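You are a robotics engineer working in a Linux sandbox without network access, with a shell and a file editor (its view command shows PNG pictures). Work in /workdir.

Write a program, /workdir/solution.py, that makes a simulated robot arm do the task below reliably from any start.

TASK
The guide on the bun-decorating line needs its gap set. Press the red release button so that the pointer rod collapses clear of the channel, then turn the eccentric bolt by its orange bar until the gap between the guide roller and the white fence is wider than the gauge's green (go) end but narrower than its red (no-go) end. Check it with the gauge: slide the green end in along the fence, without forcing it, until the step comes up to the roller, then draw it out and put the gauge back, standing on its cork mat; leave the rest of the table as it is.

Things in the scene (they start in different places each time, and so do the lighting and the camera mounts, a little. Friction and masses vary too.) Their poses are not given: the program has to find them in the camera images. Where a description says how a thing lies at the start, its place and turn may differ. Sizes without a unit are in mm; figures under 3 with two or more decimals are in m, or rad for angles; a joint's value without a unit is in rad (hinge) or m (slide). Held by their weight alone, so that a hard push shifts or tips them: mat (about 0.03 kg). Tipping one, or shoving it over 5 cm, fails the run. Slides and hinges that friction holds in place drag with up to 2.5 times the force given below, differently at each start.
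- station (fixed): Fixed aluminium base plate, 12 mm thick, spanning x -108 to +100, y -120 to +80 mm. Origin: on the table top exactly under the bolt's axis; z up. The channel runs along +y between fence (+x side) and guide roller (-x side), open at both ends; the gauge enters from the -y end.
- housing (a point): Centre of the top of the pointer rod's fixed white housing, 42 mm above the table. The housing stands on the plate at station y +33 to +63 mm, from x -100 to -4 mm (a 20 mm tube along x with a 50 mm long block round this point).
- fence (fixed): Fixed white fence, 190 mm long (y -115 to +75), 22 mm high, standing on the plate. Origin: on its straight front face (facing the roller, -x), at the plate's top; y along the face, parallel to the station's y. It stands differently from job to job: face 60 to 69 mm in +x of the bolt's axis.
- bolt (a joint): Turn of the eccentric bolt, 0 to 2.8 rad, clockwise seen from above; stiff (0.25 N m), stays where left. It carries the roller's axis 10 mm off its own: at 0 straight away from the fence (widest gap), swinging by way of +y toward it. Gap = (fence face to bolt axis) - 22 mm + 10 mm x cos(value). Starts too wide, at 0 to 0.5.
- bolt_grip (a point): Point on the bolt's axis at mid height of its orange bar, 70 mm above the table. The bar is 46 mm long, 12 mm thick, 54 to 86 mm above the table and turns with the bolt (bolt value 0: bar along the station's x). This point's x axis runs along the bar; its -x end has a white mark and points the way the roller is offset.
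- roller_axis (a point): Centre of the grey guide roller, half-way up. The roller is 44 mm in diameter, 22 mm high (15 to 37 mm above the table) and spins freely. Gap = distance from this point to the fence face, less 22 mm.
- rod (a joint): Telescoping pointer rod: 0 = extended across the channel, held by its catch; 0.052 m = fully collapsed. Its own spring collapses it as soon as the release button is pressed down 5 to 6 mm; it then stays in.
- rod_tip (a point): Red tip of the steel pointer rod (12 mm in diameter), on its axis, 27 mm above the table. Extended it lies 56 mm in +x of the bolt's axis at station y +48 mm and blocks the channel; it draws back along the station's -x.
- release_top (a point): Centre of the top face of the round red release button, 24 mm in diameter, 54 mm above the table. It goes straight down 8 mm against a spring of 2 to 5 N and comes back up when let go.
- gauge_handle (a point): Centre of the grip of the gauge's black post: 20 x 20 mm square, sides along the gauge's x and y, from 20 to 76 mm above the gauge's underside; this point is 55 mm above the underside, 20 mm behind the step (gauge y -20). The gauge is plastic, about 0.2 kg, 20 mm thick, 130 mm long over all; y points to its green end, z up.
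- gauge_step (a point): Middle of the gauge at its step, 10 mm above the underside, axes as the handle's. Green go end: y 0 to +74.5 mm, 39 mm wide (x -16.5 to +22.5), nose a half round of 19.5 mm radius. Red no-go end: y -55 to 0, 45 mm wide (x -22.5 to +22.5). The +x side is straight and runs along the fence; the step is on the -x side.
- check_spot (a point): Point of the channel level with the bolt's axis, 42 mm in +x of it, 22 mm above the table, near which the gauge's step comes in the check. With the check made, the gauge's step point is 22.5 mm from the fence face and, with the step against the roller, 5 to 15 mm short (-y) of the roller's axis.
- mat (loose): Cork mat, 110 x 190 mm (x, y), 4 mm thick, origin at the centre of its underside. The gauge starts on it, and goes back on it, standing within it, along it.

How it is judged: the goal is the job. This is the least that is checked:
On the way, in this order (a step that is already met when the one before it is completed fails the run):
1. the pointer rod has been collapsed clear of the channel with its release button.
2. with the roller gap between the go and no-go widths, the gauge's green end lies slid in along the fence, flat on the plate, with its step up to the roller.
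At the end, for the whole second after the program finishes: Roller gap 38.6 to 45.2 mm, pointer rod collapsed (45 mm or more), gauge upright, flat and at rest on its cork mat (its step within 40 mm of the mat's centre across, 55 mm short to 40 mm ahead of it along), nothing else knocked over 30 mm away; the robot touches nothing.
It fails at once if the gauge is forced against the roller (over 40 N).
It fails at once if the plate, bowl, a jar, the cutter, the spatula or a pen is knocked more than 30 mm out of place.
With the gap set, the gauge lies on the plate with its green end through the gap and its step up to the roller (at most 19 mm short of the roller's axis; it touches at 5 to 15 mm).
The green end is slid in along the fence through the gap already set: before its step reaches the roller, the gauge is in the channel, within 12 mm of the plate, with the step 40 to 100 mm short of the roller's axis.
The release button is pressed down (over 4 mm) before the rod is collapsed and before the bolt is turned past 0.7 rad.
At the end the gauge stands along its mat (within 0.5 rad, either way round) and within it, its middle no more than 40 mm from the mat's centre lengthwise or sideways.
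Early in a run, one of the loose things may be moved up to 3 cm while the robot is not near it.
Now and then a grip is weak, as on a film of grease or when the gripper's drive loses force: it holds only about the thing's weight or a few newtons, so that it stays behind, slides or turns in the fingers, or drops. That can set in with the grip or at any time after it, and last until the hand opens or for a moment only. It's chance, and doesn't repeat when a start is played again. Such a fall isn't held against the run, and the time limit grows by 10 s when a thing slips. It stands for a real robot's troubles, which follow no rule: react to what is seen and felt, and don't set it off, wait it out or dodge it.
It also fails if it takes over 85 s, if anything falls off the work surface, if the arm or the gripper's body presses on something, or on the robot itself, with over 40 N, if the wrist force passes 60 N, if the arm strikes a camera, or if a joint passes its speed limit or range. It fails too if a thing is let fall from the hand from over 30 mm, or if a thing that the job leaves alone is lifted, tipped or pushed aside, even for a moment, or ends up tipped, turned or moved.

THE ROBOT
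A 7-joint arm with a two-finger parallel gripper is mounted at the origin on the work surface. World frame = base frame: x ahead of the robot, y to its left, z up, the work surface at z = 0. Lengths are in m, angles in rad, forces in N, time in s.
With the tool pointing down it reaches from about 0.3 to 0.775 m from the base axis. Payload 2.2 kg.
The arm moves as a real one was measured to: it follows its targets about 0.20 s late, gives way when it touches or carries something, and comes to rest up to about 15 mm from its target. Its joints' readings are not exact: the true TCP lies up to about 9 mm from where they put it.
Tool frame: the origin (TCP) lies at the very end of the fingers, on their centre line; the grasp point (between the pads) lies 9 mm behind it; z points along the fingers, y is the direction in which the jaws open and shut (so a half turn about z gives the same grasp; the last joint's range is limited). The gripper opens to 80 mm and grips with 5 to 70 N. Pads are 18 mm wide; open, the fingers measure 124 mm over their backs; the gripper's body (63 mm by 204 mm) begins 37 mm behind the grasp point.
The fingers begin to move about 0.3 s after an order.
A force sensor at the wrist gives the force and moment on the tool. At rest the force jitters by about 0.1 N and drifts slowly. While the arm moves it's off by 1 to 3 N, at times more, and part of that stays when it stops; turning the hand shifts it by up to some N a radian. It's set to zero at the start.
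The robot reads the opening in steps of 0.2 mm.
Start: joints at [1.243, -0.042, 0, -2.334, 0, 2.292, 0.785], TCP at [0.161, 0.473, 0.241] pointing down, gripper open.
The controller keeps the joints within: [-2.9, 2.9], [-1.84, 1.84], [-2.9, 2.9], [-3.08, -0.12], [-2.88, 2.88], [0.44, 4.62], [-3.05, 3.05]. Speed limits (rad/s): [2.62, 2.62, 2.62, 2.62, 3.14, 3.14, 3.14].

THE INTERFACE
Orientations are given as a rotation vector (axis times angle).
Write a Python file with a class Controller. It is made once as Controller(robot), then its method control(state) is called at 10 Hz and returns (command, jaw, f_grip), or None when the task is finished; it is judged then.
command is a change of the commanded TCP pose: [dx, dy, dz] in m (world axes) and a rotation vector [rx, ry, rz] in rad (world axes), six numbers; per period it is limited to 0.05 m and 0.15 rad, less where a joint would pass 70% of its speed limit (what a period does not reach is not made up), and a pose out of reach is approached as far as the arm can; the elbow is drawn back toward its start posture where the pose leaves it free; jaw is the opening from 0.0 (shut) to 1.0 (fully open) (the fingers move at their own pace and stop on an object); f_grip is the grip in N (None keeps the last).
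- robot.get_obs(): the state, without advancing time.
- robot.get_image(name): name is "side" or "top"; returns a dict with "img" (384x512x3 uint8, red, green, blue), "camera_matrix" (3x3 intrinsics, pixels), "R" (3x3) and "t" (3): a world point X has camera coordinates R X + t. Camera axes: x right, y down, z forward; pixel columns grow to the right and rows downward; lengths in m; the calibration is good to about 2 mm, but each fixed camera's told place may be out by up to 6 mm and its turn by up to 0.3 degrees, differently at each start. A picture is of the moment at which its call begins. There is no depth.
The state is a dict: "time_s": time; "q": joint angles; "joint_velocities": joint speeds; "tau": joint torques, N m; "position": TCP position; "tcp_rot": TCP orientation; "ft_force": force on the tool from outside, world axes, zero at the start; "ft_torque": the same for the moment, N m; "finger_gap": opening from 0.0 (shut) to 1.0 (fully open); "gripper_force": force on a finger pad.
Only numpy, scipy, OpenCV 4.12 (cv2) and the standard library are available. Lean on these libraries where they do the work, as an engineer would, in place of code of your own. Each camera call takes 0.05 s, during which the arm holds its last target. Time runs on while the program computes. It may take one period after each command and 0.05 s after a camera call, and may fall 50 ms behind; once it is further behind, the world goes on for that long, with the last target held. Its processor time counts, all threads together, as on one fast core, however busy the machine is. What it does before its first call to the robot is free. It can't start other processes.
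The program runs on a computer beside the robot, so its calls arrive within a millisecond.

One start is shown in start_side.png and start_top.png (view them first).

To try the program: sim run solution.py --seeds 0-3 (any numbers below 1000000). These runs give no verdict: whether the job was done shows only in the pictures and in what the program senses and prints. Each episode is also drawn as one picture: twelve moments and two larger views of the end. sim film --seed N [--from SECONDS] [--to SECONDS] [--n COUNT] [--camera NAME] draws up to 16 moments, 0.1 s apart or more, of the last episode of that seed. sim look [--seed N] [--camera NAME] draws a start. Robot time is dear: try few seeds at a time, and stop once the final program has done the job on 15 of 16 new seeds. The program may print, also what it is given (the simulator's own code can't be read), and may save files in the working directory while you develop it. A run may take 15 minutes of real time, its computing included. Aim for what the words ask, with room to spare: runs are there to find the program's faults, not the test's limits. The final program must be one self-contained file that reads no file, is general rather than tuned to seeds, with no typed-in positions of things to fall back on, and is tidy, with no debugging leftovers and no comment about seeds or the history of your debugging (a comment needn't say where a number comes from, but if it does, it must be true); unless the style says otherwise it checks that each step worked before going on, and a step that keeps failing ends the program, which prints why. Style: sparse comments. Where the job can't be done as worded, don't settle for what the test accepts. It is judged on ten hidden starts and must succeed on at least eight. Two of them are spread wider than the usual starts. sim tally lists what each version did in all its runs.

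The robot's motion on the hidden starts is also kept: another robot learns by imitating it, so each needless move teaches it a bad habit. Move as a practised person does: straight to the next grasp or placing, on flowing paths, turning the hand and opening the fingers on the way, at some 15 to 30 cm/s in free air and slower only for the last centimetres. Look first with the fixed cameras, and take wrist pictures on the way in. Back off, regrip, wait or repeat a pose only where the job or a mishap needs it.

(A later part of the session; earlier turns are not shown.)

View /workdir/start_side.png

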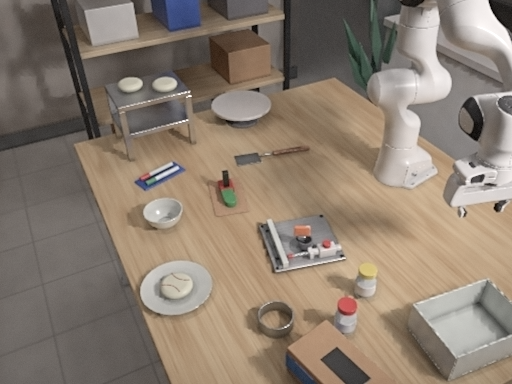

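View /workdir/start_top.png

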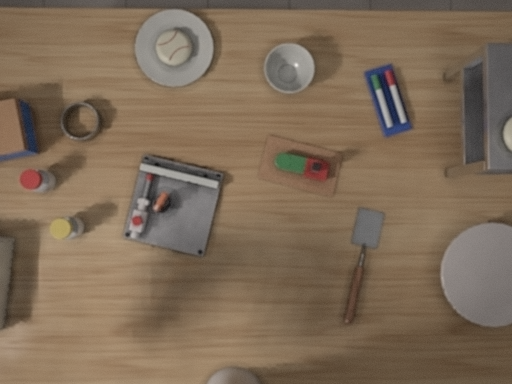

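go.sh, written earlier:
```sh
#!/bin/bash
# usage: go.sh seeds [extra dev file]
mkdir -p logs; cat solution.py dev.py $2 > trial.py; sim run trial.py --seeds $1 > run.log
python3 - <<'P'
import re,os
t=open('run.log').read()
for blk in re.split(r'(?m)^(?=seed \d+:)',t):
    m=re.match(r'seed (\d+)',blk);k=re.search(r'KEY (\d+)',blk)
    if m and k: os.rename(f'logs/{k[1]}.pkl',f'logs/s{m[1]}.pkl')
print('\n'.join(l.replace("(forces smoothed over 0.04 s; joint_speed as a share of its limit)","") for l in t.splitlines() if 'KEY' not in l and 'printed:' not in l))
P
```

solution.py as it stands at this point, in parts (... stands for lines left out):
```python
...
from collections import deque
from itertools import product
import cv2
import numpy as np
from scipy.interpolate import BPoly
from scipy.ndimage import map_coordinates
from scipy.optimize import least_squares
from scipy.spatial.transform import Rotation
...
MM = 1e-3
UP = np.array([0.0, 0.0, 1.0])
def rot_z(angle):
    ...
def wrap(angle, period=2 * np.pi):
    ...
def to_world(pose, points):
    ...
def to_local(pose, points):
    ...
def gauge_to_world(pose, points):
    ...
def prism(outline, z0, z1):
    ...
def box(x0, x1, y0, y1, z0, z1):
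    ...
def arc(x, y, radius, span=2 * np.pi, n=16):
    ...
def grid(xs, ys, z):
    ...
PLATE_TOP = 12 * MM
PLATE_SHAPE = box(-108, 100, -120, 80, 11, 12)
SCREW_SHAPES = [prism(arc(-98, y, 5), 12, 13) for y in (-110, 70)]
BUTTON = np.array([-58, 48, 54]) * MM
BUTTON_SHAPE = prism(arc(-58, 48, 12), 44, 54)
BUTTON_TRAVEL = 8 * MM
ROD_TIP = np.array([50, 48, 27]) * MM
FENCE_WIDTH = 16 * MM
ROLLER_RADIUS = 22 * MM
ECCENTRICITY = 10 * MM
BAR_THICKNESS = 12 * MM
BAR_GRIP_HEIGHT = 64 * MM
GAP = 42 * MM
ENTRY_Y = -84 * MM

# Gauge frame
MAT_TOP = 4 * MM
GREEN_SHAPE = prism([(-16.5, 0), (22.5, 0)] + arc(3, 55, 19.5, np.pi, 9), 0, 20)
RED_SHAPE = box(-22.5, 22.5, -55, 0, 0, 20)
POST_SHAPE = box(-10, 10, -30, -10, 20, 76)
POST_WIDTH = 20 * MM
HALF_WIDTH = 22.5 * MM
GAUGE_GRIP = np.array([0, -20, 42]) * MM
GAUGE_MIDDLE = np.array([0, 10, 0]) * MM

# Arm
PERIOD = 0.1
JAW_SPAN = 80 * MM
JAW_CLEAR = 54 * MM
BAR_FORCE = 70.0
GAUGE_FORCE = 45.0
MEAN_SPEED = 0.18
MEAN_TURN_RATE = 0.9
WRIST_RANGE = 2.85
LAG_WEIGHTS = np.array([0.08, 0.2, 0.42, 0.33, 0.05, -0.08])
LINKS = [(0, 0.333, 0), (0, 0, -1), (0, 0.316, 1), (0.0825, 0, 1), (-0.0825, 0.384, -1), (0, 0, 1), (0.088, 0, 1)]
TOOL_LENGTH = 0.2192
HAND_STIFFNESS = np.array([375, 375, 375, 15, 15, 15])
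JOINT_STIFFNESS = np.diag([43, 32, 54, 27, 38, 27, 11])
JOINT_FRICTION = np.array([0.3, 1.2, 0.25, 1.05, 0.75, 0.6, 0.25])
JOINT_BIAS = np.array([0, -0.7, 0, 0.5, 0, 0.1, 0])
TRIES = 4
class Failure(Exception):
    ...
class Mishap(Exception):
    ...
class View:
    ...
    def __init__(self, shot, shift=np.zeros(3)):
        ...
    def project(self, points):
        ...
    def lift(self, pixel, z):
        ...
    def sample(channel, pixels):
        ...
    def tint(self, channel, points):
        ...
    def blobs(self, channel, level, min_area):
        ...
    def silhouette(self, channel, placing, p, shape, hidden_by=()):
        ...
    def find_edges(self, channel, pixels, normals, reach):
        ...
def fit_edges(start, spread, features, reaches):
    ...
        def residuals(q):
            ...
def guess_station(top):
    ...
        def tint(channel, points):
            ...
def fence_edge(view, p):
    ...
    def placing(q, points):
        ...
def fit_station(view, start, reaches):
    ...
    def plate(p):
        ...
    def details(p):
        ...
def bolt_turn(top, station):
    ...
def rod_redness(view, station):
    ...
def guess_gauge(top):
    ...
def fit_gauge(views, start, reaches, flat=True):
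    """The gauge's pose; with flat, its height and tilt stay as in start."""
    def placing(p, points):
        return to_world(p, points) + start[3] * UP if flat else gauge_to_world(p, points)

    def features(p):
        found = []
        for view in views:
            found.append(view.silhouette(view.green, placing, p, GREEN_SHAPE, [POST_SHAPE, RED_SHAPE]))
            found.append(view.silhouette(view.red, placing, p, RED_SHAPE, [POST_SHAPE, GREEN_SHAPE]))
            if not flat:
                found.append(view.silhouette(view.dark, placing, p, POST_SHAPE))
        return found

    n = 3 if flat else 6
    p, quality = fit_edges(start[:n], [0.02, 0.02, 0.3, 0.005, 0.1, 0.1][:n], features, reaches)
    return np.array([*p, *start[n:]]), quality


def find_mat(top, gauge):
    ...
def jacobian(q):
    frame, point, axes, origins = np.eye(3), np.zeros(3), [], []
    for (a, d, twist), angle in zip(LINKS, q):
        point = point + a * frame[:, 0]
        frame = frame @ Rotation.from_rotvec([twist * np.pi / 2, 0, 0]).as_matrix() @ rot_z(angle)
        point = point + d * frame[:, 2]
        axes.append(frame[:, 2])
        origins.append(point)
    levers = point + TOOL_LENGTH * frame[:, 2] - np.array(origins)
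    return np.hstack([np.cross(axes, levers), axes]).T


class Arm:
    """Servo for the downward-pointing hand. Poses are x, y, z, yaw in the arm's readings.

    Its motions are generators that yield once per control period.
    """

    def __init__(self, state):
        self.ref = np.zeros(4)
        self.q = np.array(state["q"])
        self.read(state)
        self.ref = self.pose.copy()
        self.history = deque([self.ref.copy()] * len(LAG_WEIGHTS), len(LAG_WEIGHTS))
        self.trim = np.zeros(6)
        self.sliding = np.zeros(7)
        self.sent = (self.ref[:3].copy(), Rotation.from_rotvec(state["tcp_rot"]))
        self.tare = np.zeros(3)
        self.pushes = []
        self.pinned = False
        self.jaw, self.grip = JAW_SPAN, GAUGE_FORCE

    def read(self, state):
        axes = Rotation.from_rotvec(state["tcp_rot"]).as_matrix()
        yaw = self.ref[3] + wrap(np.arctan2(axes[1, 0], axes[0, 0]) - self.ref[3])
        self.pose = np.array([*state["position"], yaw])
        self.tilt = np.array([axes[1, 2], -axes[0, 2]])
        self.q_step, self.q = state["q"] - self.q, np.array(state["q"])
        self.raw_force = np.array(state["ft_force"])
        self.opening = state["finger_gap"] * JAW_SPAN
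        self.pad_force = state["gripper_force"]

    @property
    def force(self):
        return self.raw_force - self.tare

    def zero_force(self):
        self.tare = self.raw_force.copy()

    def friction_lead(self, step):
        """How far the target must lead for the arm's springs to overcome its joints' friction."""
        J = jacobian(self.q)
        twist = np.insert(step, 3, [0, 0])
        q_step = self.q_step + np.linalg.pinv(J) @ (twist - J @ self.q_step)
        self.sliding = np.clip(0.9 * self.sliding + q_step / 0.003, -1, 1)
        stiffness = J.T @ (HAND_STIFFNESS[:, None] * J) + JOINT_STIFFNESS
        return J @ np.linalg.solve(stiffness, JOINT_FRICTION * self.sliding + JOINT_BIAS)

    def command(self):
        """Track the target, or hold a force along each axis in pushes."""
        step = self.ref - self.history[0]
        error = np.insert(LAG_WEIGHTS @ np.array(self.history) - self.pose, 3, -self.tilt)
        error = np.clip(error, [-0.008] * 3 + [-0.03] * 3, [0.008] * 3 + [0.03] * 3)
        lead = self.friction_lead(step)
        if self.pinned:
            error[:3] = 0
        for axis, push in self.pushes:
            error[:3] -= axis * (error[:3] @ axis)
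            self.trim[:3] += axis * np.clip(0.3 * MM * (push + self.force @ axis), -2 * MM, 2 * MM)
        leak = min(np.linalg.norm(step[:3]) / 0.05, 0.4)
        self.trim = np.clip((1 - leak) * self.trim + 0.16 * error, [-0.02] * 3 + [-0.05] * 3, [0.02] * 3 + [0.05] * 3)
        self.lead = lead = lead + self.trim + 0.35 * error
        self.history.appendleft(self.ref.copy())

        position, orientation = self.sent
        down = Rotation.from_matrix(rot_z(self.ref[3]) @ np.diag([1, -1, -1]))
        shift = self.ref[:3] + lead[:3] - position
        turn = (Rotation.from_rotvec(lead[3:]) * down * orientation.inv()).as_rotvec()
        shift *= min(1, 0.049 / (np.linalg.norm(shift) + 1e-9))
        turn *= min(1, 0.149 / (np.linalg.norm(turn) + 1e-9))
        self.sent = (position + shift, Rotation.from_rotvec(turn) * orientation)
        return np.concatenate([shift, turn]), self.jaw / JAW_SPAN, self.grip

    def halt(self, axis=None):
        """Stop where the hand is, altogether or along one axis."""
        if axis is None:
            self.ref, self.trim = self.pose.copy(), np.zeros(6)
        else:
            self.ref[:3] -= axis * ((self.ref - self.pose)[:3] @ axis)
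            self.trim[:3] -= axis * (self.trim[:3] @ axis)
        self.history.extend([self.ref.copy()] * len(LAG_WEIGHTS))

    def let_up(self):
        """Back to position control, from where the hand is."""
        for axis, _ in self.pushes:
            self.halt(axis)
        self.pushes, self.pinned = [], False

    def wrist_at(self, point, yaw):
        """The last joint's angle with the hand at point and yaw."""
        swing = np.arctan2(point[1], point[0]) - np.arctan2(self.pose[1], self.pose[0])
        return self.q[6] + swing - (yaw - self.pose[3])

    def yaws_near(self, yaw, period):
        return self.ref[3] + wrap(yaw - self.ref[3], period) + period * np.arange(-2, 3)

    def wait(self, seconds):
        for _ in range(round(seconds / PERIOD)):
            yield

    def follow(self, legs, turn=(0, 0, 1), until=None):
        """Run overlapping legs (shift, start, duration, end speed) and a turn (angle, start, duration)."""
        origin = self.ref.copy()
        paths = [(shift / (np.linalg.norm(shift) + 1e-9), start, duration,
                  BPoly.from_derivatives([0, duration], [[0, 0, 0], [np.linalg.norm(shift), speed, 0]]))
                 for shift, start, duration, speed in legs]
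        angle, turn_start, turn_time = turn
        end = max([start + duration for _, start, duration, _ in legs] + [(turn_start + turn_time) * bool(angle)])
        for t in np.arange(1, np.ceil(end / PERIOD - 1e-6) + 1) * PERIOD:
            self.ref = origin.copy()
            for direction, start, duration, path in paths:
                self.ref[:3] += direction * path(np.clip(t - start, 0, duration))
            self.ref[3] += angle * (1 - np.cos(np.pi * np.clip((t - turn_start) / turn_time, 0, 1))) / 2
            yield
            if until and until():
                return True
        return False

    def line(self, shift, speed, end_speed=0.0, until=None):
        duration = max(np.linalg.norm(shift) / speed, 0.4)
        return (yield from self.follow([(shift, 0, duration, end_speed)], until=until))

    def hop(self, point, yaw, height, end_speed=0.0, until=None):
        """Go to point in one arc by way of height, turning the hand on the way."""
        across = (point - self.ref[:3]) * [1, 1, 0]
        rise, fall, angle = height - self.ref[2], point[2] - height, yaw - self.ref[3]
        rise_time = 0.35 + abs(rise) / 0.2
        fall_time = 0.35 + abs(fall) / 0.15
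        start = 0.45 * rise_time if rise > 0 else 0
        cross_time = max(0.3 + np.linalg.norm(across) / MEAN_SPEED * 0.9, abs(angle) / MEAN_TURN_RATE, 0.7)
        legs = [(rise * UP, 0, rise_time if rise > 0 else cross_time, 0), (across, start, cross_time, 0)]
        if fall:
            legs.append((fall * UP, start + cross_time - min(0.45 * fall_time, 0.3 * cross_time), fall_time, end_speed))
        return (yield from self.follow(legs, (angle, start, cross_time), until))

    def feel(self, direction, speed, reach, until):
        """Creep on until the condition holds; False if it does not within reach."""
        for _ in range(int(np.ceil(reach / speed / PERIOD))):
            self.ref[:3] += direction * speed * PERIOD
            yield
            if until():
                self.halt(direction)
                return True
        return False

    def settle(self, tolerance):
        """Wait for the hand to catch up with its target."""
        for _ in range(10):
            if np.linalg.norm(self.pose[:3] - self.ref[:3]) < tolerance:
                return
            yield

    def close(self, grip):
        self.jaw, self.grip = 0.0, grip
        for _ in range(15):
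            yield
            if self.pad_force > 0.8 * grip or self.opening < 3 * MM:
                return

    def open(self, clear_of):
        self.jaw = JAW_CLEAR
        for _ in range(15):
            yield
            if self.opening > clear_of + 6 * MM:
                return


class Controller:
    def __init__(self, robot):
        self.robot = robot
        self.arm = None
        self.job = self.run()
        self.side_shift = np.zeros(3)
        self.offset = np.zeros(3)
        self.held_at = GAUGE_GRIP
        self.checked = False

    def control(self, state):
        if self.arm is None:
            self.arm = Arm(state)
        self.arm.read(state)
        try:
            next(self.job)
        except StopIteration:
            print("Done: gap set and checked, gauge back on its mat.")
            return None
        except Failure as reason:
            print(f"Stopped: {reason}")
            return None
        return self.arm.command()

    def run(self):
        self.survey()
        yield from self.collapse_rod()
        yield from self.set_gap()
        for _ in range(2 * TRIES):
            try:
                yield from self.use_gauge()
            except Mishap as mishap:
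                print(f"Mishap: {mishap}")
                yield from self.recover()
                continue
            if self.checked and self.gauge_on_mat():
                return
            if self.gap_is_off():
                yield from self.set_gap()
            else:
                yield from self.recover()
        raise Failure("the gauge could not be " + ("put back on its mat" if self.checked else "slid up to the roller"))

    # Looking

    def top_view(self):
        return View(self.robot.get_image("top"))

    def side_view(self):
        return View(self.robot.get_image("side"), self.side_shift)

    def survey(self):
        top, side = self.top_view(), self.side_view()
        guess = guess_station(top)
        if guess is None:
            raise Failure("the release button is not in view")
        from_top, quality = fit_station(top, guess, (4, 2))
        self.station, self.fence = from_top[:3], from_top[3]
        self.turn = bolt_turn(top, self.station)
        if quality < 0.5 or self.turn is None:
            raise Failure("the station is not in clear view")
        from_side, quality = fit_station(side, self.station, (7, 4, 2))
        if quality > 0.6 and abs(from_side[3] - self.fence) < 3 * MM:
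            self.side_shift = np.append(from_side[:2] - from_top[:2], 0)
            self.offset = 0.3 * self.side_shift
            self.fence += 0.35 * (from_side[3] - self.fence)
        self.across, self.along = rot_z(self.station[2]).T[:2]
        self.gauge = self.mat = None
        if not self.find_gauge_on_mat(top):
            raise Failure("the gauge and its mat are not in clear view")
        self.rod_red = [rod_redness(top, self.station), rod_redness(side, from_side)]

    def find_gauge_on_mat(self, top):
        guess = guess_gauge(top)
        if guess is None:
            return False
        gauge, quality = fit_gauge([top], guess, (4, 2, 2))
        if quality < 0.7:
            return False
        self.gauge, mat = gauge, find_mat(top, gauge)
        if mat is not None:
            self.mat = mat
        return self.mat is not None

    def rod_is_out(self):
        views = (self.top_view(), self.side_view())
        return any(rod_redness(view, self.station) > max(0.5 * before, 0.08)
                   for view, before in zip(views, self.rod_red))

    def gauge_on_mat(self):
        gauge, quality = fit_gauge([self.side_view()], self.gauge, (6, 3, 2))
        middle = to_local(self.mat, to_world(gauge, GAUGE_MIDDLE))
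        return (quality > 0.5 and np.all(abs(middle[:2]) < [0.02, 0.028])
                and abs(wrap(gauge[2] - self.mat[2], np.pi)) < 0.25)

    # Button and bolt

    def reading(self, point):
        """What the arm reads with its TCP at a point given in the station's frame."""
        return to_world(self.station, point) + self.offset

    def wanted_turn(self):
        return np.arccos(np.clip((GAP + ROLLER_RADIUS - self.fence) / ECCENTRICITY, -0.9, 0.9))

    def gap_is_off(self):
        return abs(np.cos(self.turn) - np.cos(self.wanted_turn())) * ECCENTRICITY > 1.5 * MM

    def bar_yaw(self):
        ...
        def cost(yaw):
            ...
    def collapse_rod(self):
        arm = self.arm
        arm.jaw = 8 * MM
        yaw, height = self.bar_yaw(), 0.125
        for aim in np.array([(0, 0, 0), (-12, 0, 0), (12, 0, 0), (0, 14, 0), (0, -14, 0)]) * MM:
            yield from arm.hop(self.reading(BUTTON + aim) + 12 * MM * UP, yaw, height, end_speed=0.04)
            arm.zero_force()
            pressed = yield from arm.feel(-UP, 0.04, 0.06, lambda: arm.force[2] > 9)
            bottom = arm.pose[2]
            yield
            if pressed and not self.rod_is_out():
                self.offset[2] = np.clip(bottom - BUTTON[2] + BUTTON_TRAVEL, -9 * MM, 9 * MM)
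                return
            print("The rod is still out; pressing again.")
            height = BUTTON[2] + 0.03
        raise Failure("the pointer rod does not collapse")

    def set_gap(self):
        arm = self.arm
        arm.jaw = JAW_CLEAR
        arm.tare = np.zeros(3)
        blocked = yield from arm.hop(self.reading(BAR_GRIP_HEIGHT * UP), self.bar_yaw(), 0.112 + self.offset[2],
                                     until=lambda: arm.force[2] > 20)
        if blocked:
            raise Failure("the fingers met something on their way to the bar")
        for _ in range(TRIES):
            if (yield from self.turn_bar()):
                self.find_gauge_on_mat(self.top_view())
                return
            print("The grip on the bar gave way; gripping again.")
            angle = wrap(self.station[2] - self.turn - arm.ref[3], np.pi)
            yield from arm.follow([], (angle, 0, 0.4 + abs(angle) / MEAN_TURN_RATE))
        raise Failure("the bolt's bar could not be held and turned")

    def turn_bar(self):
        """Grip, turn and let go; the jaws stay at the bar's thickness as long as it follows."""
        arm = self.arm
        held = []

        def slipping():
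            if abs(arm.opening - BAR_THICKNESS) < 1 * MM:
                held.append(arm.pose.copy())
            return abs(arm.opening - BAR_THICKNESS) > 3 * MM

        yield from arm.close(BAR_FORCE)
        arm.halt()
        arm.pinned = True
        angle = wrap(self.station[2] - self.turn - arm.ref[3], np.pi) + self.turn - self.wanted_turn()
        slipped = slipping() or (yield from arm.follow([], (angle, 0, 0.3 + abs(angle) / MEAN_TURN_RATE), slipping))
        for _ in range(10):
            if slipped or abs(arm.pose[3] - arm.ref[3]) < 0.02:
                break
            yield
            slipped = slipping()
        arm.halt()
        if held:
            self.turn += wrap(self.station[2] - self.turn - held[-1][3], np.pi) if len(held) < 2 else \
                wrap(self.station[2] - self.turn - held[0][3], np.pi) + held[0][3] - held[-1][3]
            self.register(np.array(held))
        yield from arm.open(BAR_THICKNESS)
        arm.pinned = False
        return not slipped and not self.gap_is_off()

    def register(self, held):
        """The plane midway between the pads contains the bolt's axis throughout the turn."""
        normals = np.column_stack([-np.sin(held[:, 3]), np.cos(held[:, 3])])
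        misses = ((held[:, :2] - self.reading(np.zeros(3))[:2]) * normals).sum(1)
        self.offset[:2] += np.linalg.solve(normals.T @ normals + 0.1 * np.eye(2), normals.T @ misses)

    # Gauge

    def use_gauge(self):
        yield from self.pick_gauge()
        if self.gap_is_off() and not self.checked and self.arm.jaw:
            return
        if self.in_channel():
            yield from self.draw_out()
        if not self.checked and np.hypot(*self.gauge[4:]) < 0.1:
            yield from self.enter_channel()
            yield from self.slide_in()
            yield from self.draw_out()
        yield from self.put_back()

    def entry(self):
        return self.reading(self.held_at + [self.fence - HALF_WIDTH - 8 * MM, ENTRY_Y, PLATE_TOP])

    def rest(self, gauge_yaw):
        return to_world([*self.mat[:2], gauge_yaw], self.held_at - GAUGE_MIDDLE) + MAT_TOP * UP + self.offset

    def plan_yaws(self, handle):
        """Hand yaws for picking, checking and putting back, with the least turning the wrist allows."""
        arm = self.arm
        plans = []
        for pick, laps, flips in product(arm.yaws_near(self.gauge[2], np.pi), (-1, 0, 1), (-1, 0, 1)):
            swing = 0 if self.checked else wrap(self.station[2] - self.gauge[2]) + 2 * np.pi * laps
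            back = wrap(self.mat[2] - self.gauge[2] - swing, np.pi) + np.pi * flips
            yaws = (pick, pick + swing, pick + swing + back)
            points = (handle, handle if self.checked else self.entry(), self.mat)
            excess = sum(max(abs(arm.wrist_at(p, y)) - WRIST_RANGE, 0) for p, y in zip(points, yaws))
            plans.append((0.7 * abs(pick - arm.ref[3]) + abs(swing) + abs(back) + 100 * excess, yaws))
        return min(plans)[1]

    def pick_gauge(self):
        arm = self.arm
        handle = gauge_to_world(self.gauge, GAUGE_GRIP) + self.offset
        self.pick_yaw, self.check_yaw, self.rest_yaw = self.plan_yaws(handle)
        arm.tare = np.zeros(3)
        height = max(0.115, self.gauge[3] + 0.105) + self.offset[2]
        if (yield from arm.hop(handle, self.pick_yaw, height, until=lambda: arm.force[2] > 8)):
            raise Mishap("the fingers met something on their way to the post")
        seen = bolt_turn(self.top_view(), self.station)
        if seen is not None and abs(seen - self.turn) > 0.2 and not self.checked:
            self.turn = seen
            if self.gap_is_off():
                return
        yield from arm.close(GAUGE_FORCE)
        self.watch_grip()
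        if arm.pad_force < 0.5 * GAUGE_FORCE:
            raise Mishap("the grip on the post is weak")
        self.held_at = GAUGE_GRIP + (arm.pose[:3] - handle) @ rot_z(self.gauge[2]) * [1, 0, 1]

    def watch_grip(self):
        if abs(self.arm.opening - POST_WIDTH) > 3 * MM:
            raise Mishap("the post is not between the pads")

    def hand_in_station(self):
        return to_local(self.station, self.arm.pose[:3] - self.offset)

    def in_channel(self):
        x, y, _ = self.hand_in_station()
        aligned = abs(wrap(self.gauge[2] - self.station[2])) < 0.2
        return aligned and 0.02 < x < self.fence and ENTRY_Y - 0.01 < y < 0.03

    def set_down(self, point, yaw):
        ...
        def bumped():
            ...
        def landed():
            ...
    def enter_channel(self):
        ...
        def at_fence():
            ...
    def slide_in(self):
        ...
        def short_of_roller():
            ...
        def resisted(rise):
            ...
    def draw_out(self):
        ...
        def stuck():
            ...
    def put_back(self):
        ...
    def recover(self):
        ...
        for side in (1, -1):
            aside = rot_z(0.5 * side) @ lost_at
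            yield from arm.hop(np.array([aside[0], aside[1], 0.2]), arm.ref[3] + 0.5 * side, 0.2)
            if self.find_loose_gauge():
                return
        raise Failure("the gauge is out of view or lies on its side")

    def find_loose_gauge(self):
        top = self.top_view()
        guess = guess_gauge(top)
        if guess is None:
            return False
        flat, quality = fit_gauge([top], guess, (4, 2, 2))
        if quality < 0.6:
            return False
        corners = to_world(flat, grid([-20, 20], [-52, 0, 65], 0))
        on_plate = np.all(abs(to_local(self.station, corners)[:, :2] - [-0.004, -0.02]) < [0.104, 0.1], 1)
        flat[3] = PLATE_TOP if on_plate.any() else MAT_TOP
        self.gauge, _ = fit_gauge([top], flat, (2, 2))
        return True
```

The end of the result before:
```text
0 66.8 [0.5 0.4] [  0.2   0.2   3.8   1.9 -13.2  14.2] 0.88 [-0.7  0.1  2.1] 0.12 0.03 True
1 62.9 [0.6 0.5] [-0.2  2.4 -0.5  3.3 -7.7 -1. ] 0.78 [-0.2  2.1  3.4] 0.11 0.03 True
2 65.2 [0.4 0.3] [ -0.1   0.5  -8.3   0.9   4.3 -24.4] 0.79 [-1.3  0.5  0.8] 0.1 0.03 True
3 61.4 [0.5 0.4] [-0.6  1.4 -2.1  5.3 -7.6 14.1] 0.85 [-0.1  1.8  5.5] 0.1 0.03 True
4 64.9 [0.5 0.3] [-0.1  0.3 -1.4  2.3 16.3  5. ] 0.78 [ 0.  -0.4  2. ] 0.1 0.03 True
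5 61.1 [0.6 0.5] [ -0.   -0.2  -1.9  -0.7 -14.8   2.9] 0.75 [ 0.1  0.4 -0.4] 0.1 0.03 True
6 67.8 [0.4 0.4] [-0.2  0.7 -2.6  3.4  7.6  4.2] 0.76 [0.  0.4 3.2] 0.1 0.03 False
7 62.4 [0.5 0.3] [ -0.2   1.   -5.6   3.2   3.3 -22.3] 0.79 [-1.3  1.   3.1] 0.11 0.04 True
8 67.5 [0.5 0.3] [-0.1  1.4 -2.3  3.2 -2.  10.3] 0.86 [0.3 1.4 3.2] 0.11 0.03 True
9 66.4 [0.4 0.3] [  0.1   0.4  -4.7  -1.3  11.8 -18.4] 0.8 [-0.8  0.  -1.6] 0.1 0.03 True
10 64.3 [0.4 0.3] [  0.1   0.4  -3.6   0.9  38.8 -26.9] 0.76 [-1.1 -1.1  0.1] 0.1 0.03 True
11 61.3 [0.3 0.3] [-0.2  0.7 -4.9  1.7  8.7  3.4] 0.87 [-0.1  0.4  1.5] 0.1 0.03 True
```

```bash
cd /workdir; python3 - <<'E'
t=open('solution.py').read()
def rep(a,b):
    global t
    assert t.count(a)==1,(t.count(a),a)
    t=t.replace(a,b)
def between(a,b,new):
    global t
    i=t.index(a);j=t.index(b,i) if b else len(t)
    t=t[:i]+new+t[j:]
rep("self.lead = lead = lead + self.trim + 0.35 * error","lead += self.trim + 0.35 * error")
rep("[0.02, 0.02, 0.3, 0.005, 0.1, 0.1]","[0.02, 0.02, 0.3, 0.01, 0.3, 0.3]")
between("    def hop(","    def feel(",'''    def hop(self, point, yaw, height, end_speed=0.0, until=None, way_out=np.zeros(3)):
        """Go to point in one arc by way of height, turning the hand on the way; way_out comes first."""
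        origin = self.ref[:3] + way_out
        across = (point - origin) * [1, 1, 0]
        rise, fall, angle = height - origin[2], point[2] - height, yaw - self.ref[3]
        out_time = 0.3 + np.linalg.norm(way_out) / 0.12
        rise_time = 0.35 + abs(rise) / 0.2
        fall_time = 0.4 + abs(fall) / (0.15 if end_speed else 0.11)
        cross_time = max(0.3 + np.linalg.norm(across) / CRUISE_SPEED, abs(angle) / TURN_RATE, 0.7)
        lift_off = 0.65 * out_time if way_out.any() else 0
        start = lift_off + (0.45 * rise_time if rise > 0 else 0)
        legs = [(way_out, 0, out_time, 0),
                (rise * UP, lift_off, rise_time if rise > 0 else cross_time, 0),
                (across, start, cross_time, 0)]
        if fall:
            overlap = min(0.45 * fall_time, 0.35 * cross_time)
            legs.append((fall * UP, start + cross_time - overlap, fall_time, end_speed))
        return (yield from self.follow(legs, (angle, start, cross_time), until))

    def swivel(self, angle, until=None):
        return (yield from self.follow([], (angle, 0, 0.3 + abs(angle) / TURN_RATE), until))

''')
between("    def settle(","    def close(","")
t=t.replace("MEAN_SPEED = 0.18","CRUISE_SPEED = 0.19").replace("MEAN_TURN_RATE","TURN_RATE")
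rep("ENTRY_Y = -84 * MM\n","ENTRY_Y = -84 * MM\nFENCE_CLEARANCE = 9 * MM\n")
between("        for _ in range(2 * TRIES):","    # Looking",'''        for _ in range(2 * TRIES):
            if not self.checked and self.gap_is_off():
                yield from self.set_gap()
            try:
                yield from self.use_gauge()
            except Mishap as mishap:
                print(f"Mishap: {mishap}.")
                yield from self.recover()
            if self.checked and self.gauge_is_on_mat():
                return
        raise Failure("the gauge could not be " + ("put back on its mat" if self.checked else "slid up to the roller"))

''')
rep("        yield from self.collapse_rod()\n        yield from self.set_gap()\n","        yield from self.collapse_rod()\n")
between("    def rod_is_out","    # Button and bolt",'''    def find_loose_gauge(self):
        """The gauge wherever it has fallen, even if it leans on something."""
        views = [self.top_view(), self.side_view()]
        guess = guess_gauge(views[0])
        if guess is None:
            return False
        flat, _ = fit_gauge(views[:1], guess, (4, 2, 2))
        starts = [np.array([*flat[:3], z * MM, pitch, 0]) for z, pitch in ((3, 0), (12, 0), (16, 0.25), (16, -0.25))]
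        gauge, quality = max((fit_gauge(views, s, (5, 3, 2), flat=False) for s in starts), key=lambda fit: fit[1])
        if quality < 0.55:
            return False
        self.gauge = gauge
        if np.linalg.norm(gauge[:2] - self.mat[:2]) < 0.04:
            self.find_gauge_on_mat(views[0])
        return True

    def rod_is_out(self, views):
        return any(rod_redness(view, self.station) > 0.5 * before for view, before in zip(views, self.rod_red))

    def gauge_is_flat(self):
        return np.hypot(*self.gauge[4:]) < 0.08

    def gauge_is_on_mat(self):
        corners = to_local(self.mat, to_world(self.gauge, grid([-22.5, 22.5], [-55, 74.5], 0)))
        return (self.gauge_is_flat() and np.all(abs(corners[:, :2]) < MAT_HALF - 6 * MM)
                and abs(wrap(self.gauge[2] - self.mat[2], np.pi)) < 0.3)

''')
rep("MAT_TOP = 4 * MM\n","MAT_TOP = 4 * MM\nMAT_HALF = np.array([55, 95]) * MM\n")
rep("""            yield
            if pressed and not self.rod_is_out():
                self.offset[2] = np.clip(bottom - BUTTON[2] + BUTTON_TRAVEL, -9 * MM, 9 * MM)
""","""            yield
            views = (self.top_view(), self.side_view())
            if pressed and not self.rod_is_out(views):
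                self.offset[2] = np.clip(bottom - BUTTON[2] + BUTTON_TRAVEL, -9 * MM, 9 * MM)
                self.find_gauge_on_mat(views[0])
""")
between("    def set_gap","    def register",'''    def set_gap(self):
        arm = self.arm
        arm.jaw = JAW_CLEAR
        grip_point = self.reading(BAR_GRIP_HEIGHT * UP)
        if (yield from arm.hop(grip_point, self.bar_yaw(), self.travel_height(), until=arm.bumped)):
            raise Failure("the fingers met something on their way to the bar")
        zero_yaw = arm.ref[3] + self.turn
        for _ in range(TRIES):
            yield from self.turn_bar(zero_yaw)
            if not self.gap_is_off():
                self.find_gauge_on_mat(self.top_view())
                return
            print("The grip on the bar gave way; gripping again.")
            yield from arm.swivel(zero_yaw - self.turn - arm.ref[3])
        raise Failure("the bolt's bar could not be held and turned")

    def turn_bar(self, zero_yaw):
        """Grip, turn and let go. The bar follows the hand as long as the jaws stay at its thickness."""
        arm = self.arm
        goal = zero_yaw - self.wanted_turn()
        held = []

        def pried_open():
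            excess = abs(arm.opening - BAR_THICKNESS)
            if excess < 1 * MM:
                held.append(arm.pose.copy())
            return excess > 3 * MM

        yield from arm.close(BAR_FORCE)
        arm.halt()
        arm.pinned = True
        if not (pried_open() or (yield from arm.swivel(goal - arm.ref[3], pried_open))):
            yield from arm.wait(1.0, lambda: pried_open() or abs(arm.pose[3] - goal) < 0.03)
        arm.halt()
        if held:
            self.turn = zero_yaw - held[-1][3]
            self.register(np.array(held))
        yield from arm.open(BAR_THICKNESS)
        arm.pinned = False

''')
rep("""    def wait(self, seconds):
        for _ in range(round(seconds / PERIOD)):
            yield
""","""    def wait(self, seconds, until=None):
        for _ in range(round(seconds / PERIOD)):
            yield
            if until and until():
                return
""")
between("    def close(","class Controller",'''    def close(self, grip):
        self.jaw, self.grip = 0.0, grip
        yield from self.wait(1.2, lambda: self.pad_force > 0.8 * grip or self.opening < 3 * MM)

    def open(self, width):
        self.jaw = JAW_CLEAR
        yield from self.wait(1.2, lambda: self.opening > width + 5 * MM)


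''')
rep("""    def zero_force(self):""","""    def bumped(self):
        return np.linalg.norm(self.raw_force) > 18 and self.raw_force @ self.heading < -12

    def zero_force(self):""")
rep("""        return np.linalg.norm(self.raw_force) > 18 and self.raw_force @ self.heading < -12
""","""        \"\"\"Whether something pushes back against the hand's motion.\"\"\"
        step = (self.history[0] - self.history[2])[:3]
        return -self.raw_force @ step > 13 * (np.linalg.norm(step) + 1e-6)
""")
rep("""    def wanted_turn(self):""","""    def travel_height(self):
        return 0.112 + self.offset[2]

    def wanted_turn(self):""")
between("    def use_gauge","    def entry",'''    def use_gauge(self):
        yield from self.reach_for_gauge()
        if not self.checked:
            seen = bolt_turn(self.top_view(), self.station)
            if seen is not None and abs(seen - self.turn) > 0.2:
                self.turn = seen
            if self.gap_is_off():
                print("The bar is not where it was turned to; setting it again.")
                return
        yield from self.grip_gauge()
        if self.checked or not self.gauge_is_flat():
            yield from self.put_back()
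            return
        yield from self.enter_channel()
        yield from self.slide_in()
        yield from self.put_back()

''')
rep("HALF_WIDTH - 8 * MM, ENTRY_Y","HALF_WIDTH - FENCE_CLEARANCE, ENTRY_Y")
between("    def pick_gauge","    def watch_grip",'''    def handle(self):
        return gauge_to_world(self.gauge, GAUGE_GRIP) + self.offset

    def reach_for_gauge(self):
        arm = self.arm
        self.pick_yaw, self.check_yaw, self.rest_yaw = self.plan_yaws()
        height = max(self.travel_height(), self.handle()[2] + 0.065)
        if (yield from arm.hop(self.handle(), self.pick_yaw, height, until=arm.bumped)):
            raise Mishap("the fingers met something on their way to the post")

    def grip_gauge(self):
        arm = self.arm
        yield from arm.close(GAUGE_FORCE)
        self.watch_grip()
        if arm.pad_force < 0.5 * GAUGE_FORCE:
            raise Mishap("the grip on the post is weak")
        self.held_at = GAUGE_GRIP + (arm.pose[:3] - self.handle()) @ rot_z(self.gauge[2]) * [1, 0, 1]

''')
rep("def plan_yaws(self, handle):","def plan_yaws(self):")
rep("""        arm = self.arm
        plans = []
""","""        arm, handle = self.arm, self.handle()
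        plans = []
""")
between("    def in_channel",None,'''    def way_out(self):
        """The move that draws the gauge out of the gap, if it is in it."""
        x, y, _ = self.hand_in_station()
        depth = y - GAUGE_GRIP[1] - ENTRY_Y
        if 0.02 < x < self.fence and 0.015 < depth < 0.15:
            return -depth * self.along - MM * self.across + 2 * MM * UP
        return np.zeros(3)

    def set_down(self, point, yaw):
        """Carry the gauge to point and lower it until it stands; returns how much too early it did."""
        arm = self.arm

        def bumped():
            self.watch_grip()
            return arm.bumped()

        def landed():
            self.watch_grip()
            return arm.force[2] > 3

        clearance = 0.07 if abs(yaw - arm.ref[3]) > 1 else 0.05
        height = max(clearance + GAUGE_GRIP[2] + self.offset[2], arm.pose[2] + 0.015)
        if (yield from arm.hop(point + 8 * MM * UP, yaw, height, 0.03, bumped, self.way_out())):
            raise Mishap("the gauge met something on its way")
        arm.zero_force()
        if not (yield from arm.feel(-UP, 0.03, 0.035, landed)):
            raise Mishap("the gauge did not come to stand")
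        return arm.pose[2] - point[2]

    def enter_channel(self):
        arm = self.arm

        def at_fence():
            self.watch_grip()
            return -arm.force @ self.across > 4.5

        early = yield from self.set_down(self.entry(), self.check_yaw)
        if abs(early) > 7 * MM or arm.pad_force < 0.5 * GAUGE_FORCE:
            raise Mishap("the gauge has shifted in the fingers")
        arm.pushes = [(-UP, 3.0)]
        if not (yield from arm.feel(self.across, 0.025, 0.035, at_fence)):
            raise Mishap("the gauge did not come up to the fence")
        arm.pushes.append((self.across, 2.5))

    def slide_in(self):
        """Slide along the fence until something stops the gauge, and judge the gap by where that is."""
        arm = self.arm
        start = self.hand_in_station()
        drags = []

        def short_of_roller():
            return ECCENTRICITY * np.sin(self.turn) - (self.hand_in_station()[1] - GAUGE_GRIP[1])

        def stopped_by(rise):
            self.watch_grip()
            drift = abs(self.hand_in_station() - start)
            if drift[0] > 6 * MM or drift[2] > 4 * MM:
                raise Mishap("the gauge has shifted in the fingers")
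            drags.append(-arm.force @ self.along)
            return len(drags) > 5 and drags[-1] > np.median(drags[4:]) + rise

        free_run = (short_of_roller() - 17 * MM) * self.along
        stopped = yield from arm.line(free_run, 0.055, 0.018, lambda: stopped_by(5))
        if not stopped:
            stopped = yield from arm.feel(self.along, 0.018, 0.04, lambda: stopped_by(3) or short_of_roller() < 0)
        arm.halt(self.along)
        short = short_of_roller()
        if stopped and 2 * MM < short < 17 * MM:
            self.checked = True
            arm.pushes.append((self.along, np.median(drags) + 2))
            yield from arm.wait(0.3)
        elif short <= 2 * MM:
            print("The red end enters the gap; narrowing it.")
            self.fence += 3 * MM
        elif short > 45 * MM:
            print("The green end does not enter the gap; widening it.")
            self.fence -= 3 * MM
        else:
            raise Mishap("the gauge stuck short of the roller")
        arm.let_up()

    def put_back(self):
        arm = self.arm
        yaw = self.gauge[2] + self.rest_yaw - self.pick_yaw
        yield from self.set_down(self.rest(yaw), self.rest_yaw)
        yield from arm.open(POST_WIDTH)
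        step = to_world([*self.mat[:2], yaw], -GAUGE_MIDDLE)
        self.gauge = np.array([step[0], step[1], yaw, MAT_TOP, 0, 0])
        yield from arm.line(0.075 * UP, 0.11)
        yield from arm.wait(0.1)
        seen, quality = fit_gauge([self.side_view()], self.gauge, (6, 3, 2))
        if quality < 0.5 or np.linalg.norm(seen[:2] - self.gauge[:2]) > 0.02 or abs(seen[2] - yaw) > 0.2:
            raise Mishap("the gauge is not seen where it was put")

    def recover(self):
        """Stand the gauge down if it is still held, swing aside and find it again."""
        arm = self.arm
        arm.let_up()
        arm.halt()
        if arm.jaw == 0 and arm.opening > POST_WIDTH / 2:
            reach = max(arm.pose[2] - self.offset[2] - GAUGE_GRIP[2], 0) + 0.01
            yield from arm.feel(-UP, 0.04, reach, lambda: arm.raw_force[2] > 2.5)
        yield from arm.open(POST_WIDTH + 0.01)
        for swing in (0.5, 0.3):
            aside = rot_z(swing) @ arm.ref[:3]
            yield from arm.hop(np.array([aside[0], aside[1], 0.17]), arm.ref[3] + swing, 0.17)
            if self.find_loose_gauge():
                return
        raise Failure("the gauge is out of view or lies on its side")
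''')
open('solution.py','w').write(t)
E
cat > summ.py <<'E'
import pickle,sys,numpy as np
from solution import *
np.set_printoptions(precision=1,suppress=True,linewidth=220)
for s in sys.argv[1:]:
    D=pickle.load(open(f'logs/s{s}.pkl','rb'));L=D['log'];st=D['station'];R=rot_z(st[2])
    last=lambda k:([r for r in L if k in r['ph']] or [None])[-1]
    first=lambda k:([r for r in L if k in r['ph']] or [None])[0]
    e=L[-1];v=bolt_turn(View(D['end'][0]),st)
    print(f"s{s} T={e['t']:.1f} st",st*1e3,'f %.1f'%(D['fence']*1e3),'shift',D['shift'][:2]*1e3,'off',e['off']*1e3,'turn %.2f seen %s'%(e['turn'],v and round(v,2)),'q7 %.2f'%max(abs(r['q'][6]) for r in L))
    g=[r['gauge'] for r in L if 'gauge' not in r['ph'] and r['t']<12];k=first('grip_gauge')
    if k: print('    gauge moved',(k['gauge']-L[0]['gauge'])[:3]*1e3,'mat',(k['mat']-L[0]['mat'])*1e3,'gyaw %.2f'%k['gauge'][2],'grasp err',(last('grip_gauge')['pose']-last('grip_gauge')['ref'])[:3]*1e3)
    w=last('slide_in')
    if w:
        a=first('enter_channel/feel');b=first('slide_in');S=[r for r in L if 'slide_in' in r['ph']]
        print('    land',a['loc']*1e3,'fence run %.1f'%((b['loc']-a['loc'])[0]*1e3),'dx,dz slide',(w['loc']-b['loc'])[[0,2]]*1e3,'short %.1f'%(10*np.sin(w['turn'])-w['loc'][1]*1e3-20),'maxF',np.abs([r['F']@R for r in S]).max(0),'tilt',w['tilt']*1e3)
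E
./go.sh 0-1; ./go.sh 5-6; python3 summ.py 0 1 5 6
```

```text
seed 0: ran (25.32 s, 0.07 s of it while the program computed)
  peaks : {'wrist_N': 18.26, 'joint_speed': 0.61}
    Done: gap set and checked, gauge back on its mat.
seed 1: ran (30.12 s, 0.07 s of it while the program computed)
  peaks : {'wrist_N': 19.84, 'joint_speed': 0.43}
    Done: gap set and checked, gauge back on its mat.
seed 0 drawn, picture: /workdir/pics/film_19_0.png
seed 1 drawn, picture: /workdir/pics/film_19_1.png
2 run
seed 5: ran (25.42 s, 0.07 s of it while the program computed)
  peaks : {'wrist_N': 18.86, 'joint_speed': 0.47}
    Done: gap set and checked, gauge back on its mat.
seed 6: ran (26.52 s, 0.07 s of it while the program computed)
  peaks : {'wrist_N': 18.56, 'joint_speed': 0.55}
    Done: gap set and checked, gauge back on its mat.
seed 5 drawn, picture: /workdir/pics/film_21_5.png
seed 6 drawn, picture: /workdir/pics/film_21_6.png
2 run
s0 T=23.9 st [ 518.1  174.  -245.1] f 66.8 shift [-5.5  3.6] off [ 0.1 -2.9  3.8] turn 1.85 seen 1.8 q7 2.04
    gauge moved [-0.  -0.  -5.7] mat [ 0.   0.  -5.7] gyaw 2.58 grasp err [ 2.2  0.  -3.9]
    land [  32.  -105.4   51.9] fence run 11.9 dx,dz slide [-0.1  1.1] short 11.1 maxF [5.3 5.3 9.7] tilt [-5.5  7.2]
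s1 T=28.7 st [572.  126.1 223.5] f 62.9 shift [ 4. -7.] off [  9.6 -11.8   4. ] turn 1.46 seen 1.41 q7 2.52
    gauge moved [ 0.  -0.3 -0.3] mat [ 0.  -0.3 -0.3] gyaw -3.04 grasp err [ 1.8 -0.7 -3.4]
    land [  30.6 -105.6   51.9] fence run 4.2 dx,dz slide [-0.  -0.2] short 11.3 maxF [6.1 4.5 5.8] tilt [-3.4 -2.5]
s5 T=24.0 st [ 420.3  247.9 -114.7] f 61.2 shift [2.7 3.6] off [4.8 0.5 3.4] turn 1.27 seen 1.28 q7 2.62
    gauge moved [ 0.1  0.2 -0. ] mat [ 0.1  0.2 -0. ] gyaw -0.06 grasp err [ 1.5 -0.7 -3.8]
    land [  30.8 -104.7   50.4] fence run 10.8 dx,dz slide [-0.5  1.1] short 10.5 maxF [5.1 5.6 8.7] tilt [-5.  6.]
s6 T=25.1 st [629.3  21.4 -60.3] f 67.8 shift [3.8 8.8] off [ 6.6 -1.7  4.5] turn 1.96 seen 1.94 q7 2.73
    gauge moved [ 0.1 -0.1 -3.3] mat [-1.2 -2.  26.7] gyaw 0.30 grasp err [ 3.  -0.7 -3.3]
    land [  39.4 -105.    53. ] fence run 11.2 dx,dz slide [0.4 0.1] short 9.7 maxF [5.9 4.  6.7] tilt [-2.3  7.5]
```

```bash
cd /workdir; python3 - <<'E'
t=open('solution.py').read()
def rep(a,b):
    global t
    assert t.count(a)==1,(t.count(a),a)
    t=t.replace(a,b)
rep("ENTRY_Y = -84 * MM\nFENCE_CLEARANCE = 9 * MM","ENTRY_Y = -98 * MM\nFENCE_CLEARANCE = 12 * MM")
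rep("arm.jaw = 8 * MM","arm.jaw = 12 * MM")
rep("[0, -20, 42]","[0, -20, 43]")
rep("""            pressed = yield from arm.feel(-UP, 0.04, 0.06, lambda: arm.force[2] > 9)
""","""            yield from arm.feel(-UP, 0.04, 0.06, lambda: arm.force[2] > 9 or arm.pose[2] < 0.036)
""")
rep("if pressed and not self.rod_is_out(views):","if not self.rod_is_out(views):")
rep("""        early = yield from self.set_down(self.entry(), self.check_yaw)
        if abs(early)""","""        early = yield from self.set_down(self.entry(), self.check_yaw)
        if early > 15 * MM:
            print("The gauge has come down on the fence; moving it over.")
            early = yield from self.set_down(self.entry() - 9 * MM * self.across, self.check_yaw)
        if abs(early)""")
rep("""        if (yield from arm.hop(point + 8 * MM * UP, yaw, height, 0.03, bumped, self.way_out())):
            raise Mishap("the gauge met something on its way")
        arm.zero_force()
        if not (yield from arm.feel(-UP, 0.03, 0.035, landed)):
            raise Mishap("the gauge did not come to stand")
""","""        if (yield from arm.hop(point + 8 * MM * UP, yaw, height, 0.03, bumped, self.way_out())):
            arm.halt()
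            if np.linalg.norm(arm.pose[:2] - point[:2]) > 0.01:
                raise Mishap("the gauge met something on its way")
        else:
            arm.zero_force()
            if not (yield from arm.feel(-UP, 0.03, 0.035, landed)):
                raise Mishap("the gauge did not come to stand")
""")
rep("arm.feel(self.across, 0.025, 0.035, at_fence)","arm.feel(self.across, 0.025, 0.04, at_fence)")
open('solution.py','w').write(t)
E
cat > wig.py <<'E'

_B2=Controller
class Controller(_B2):
    def slide_in(s):
        yield from super().slide_in()
        a=s.arm
        yield from a.line(-.016*s.along,.03)
        yield from a.wait(.3)
        xs=[]
        for sg in (1,-1,1):
            a.pushes=[(-UP,1.5),(sg*s.across,4.)]
            yield from a.wait(2.5)
            h=s.hand_in_station(); dy=.01-h[1]
            yaw=wrap(a.pose[3]-s.station[2],np.pi)
            xs.append(h[0]-yaw*dy-.03*(np.array([*a.tilt,0])@s.along))
            print('x %.1f yaw %.3f F %.1f'%(xs[-1]*1e3,yaw,a.force@s.across))
        print('gap by feel %.1f'%(39+1e3*((xs[0]+xs[2])/2-xs[1])))
        a.let_up()
E
./go.sh 8-9 wig.py; ./go.sh 11 wig.py; python3 summ.py 8 9 11
```

```text
seed 8: ran (36.42 s, 0.07 s of it while the program computed)
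  peaks : {'wrist_N': 19.67, 'joint_speed': 0.64}
    x 49.3 yaw 0.001 F -4.0
    x 46.0 yaw -0.001 F 3.4
    x 49.4 yaw -0.002 F -3.3
    gap by feel 42.4
    Done: gap set and checked, gauge back on its mat.
seed 9: ran (34.83 s, 0.07 s of it while the program computed)
  peaks : {'wrist_N': 21.28, 'joint_speed': 0.49}
    x 48.6 yaw -0.000 F -3.8
    x 44.8 yaw -0.002 F 3.4
    x 48.5 yaw 0.002 F -3.6
    gap by feel 42.7
    Done: gap set and checked, gauge back on its mat.
seed 8 drawn, picture: /workdir/pics/film_23_8.png
seed 9 drawn, picture: /workdir/pics/film_23_9.png
2 run
seed 11: ran (35.32 s, 0.07 s of it while the program computed)
  peaks : {'wrist_N': 19.97, 'joint_speed': 0.52}
    x 47.0 yaw -0.001 F -3.8
    x 42.8 yaw 0.001 F 3.3
    x 47.0 yaw -0.002 F -3.7
    gap by feel 43.1
    Done: gap set and checked, gauge back on its mat.
seed 11 drawn, picture: /workdir/pics/film_24_11.png
1 run
s8 T=35.0 st [506.7 172.1 141. ] f 67.5 shift [-6.  -4.7] off [3.9 0.8 3.5] turn 1.92 seen 1.91 q7 2.17
    gauge moved [-0.1 -0.1  1.2] mat [-0.6 -1.7 31.2] gyaw -0.17 grasp err [ 1.7 -1.6 -1.6]
    land [  35.8 -118.3   54.6] fence run 13.7 dx,dz slide [-0.1  0.3] short 26.4 maxF [5.1 5.7 6.6] tilt [-2.3  5.3]
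s9 T=33.4 st [500.2  83.6 134.4] f 66.4 shift [ 1.4 10.3] off [-1.5 -3.9  3.2] turn 1.82 seen 1.79 q7 2.52
    gauge moved [0.  0.1 0.2] mat [0.  0.1 0.2] gyaw -0.17 grasp err [ 1.7 -0.6 -2.4]
    land [  34.5 -119.1   51.9] fence run 13.9 dx,dz slide [0.3 0.2] short 26.9 maxF [4.8 3.8 6.8] tilt [-1.5  5.7]
s11 T=33.9 st [ 472.4  164.8 -233.4] f 61.4 shift [12.8 -1. ] off [12.1 -0.2  3.5] turn 1.28 seen 1.28 q7 1.51
    gauge moved [ 0.1 -0.4  0.9] mat [2.1 1.6 0.9] gyaw 0.09 grasp err [ 1.7 -1.8 -1.4]
    land [  28.2 -118.7   54.3] fence run 18.4 dx,dz slide [0.3 1. ] short 26.6 maxF [5.3 4.7 6.9] tilt [-1.1  4.4]
```

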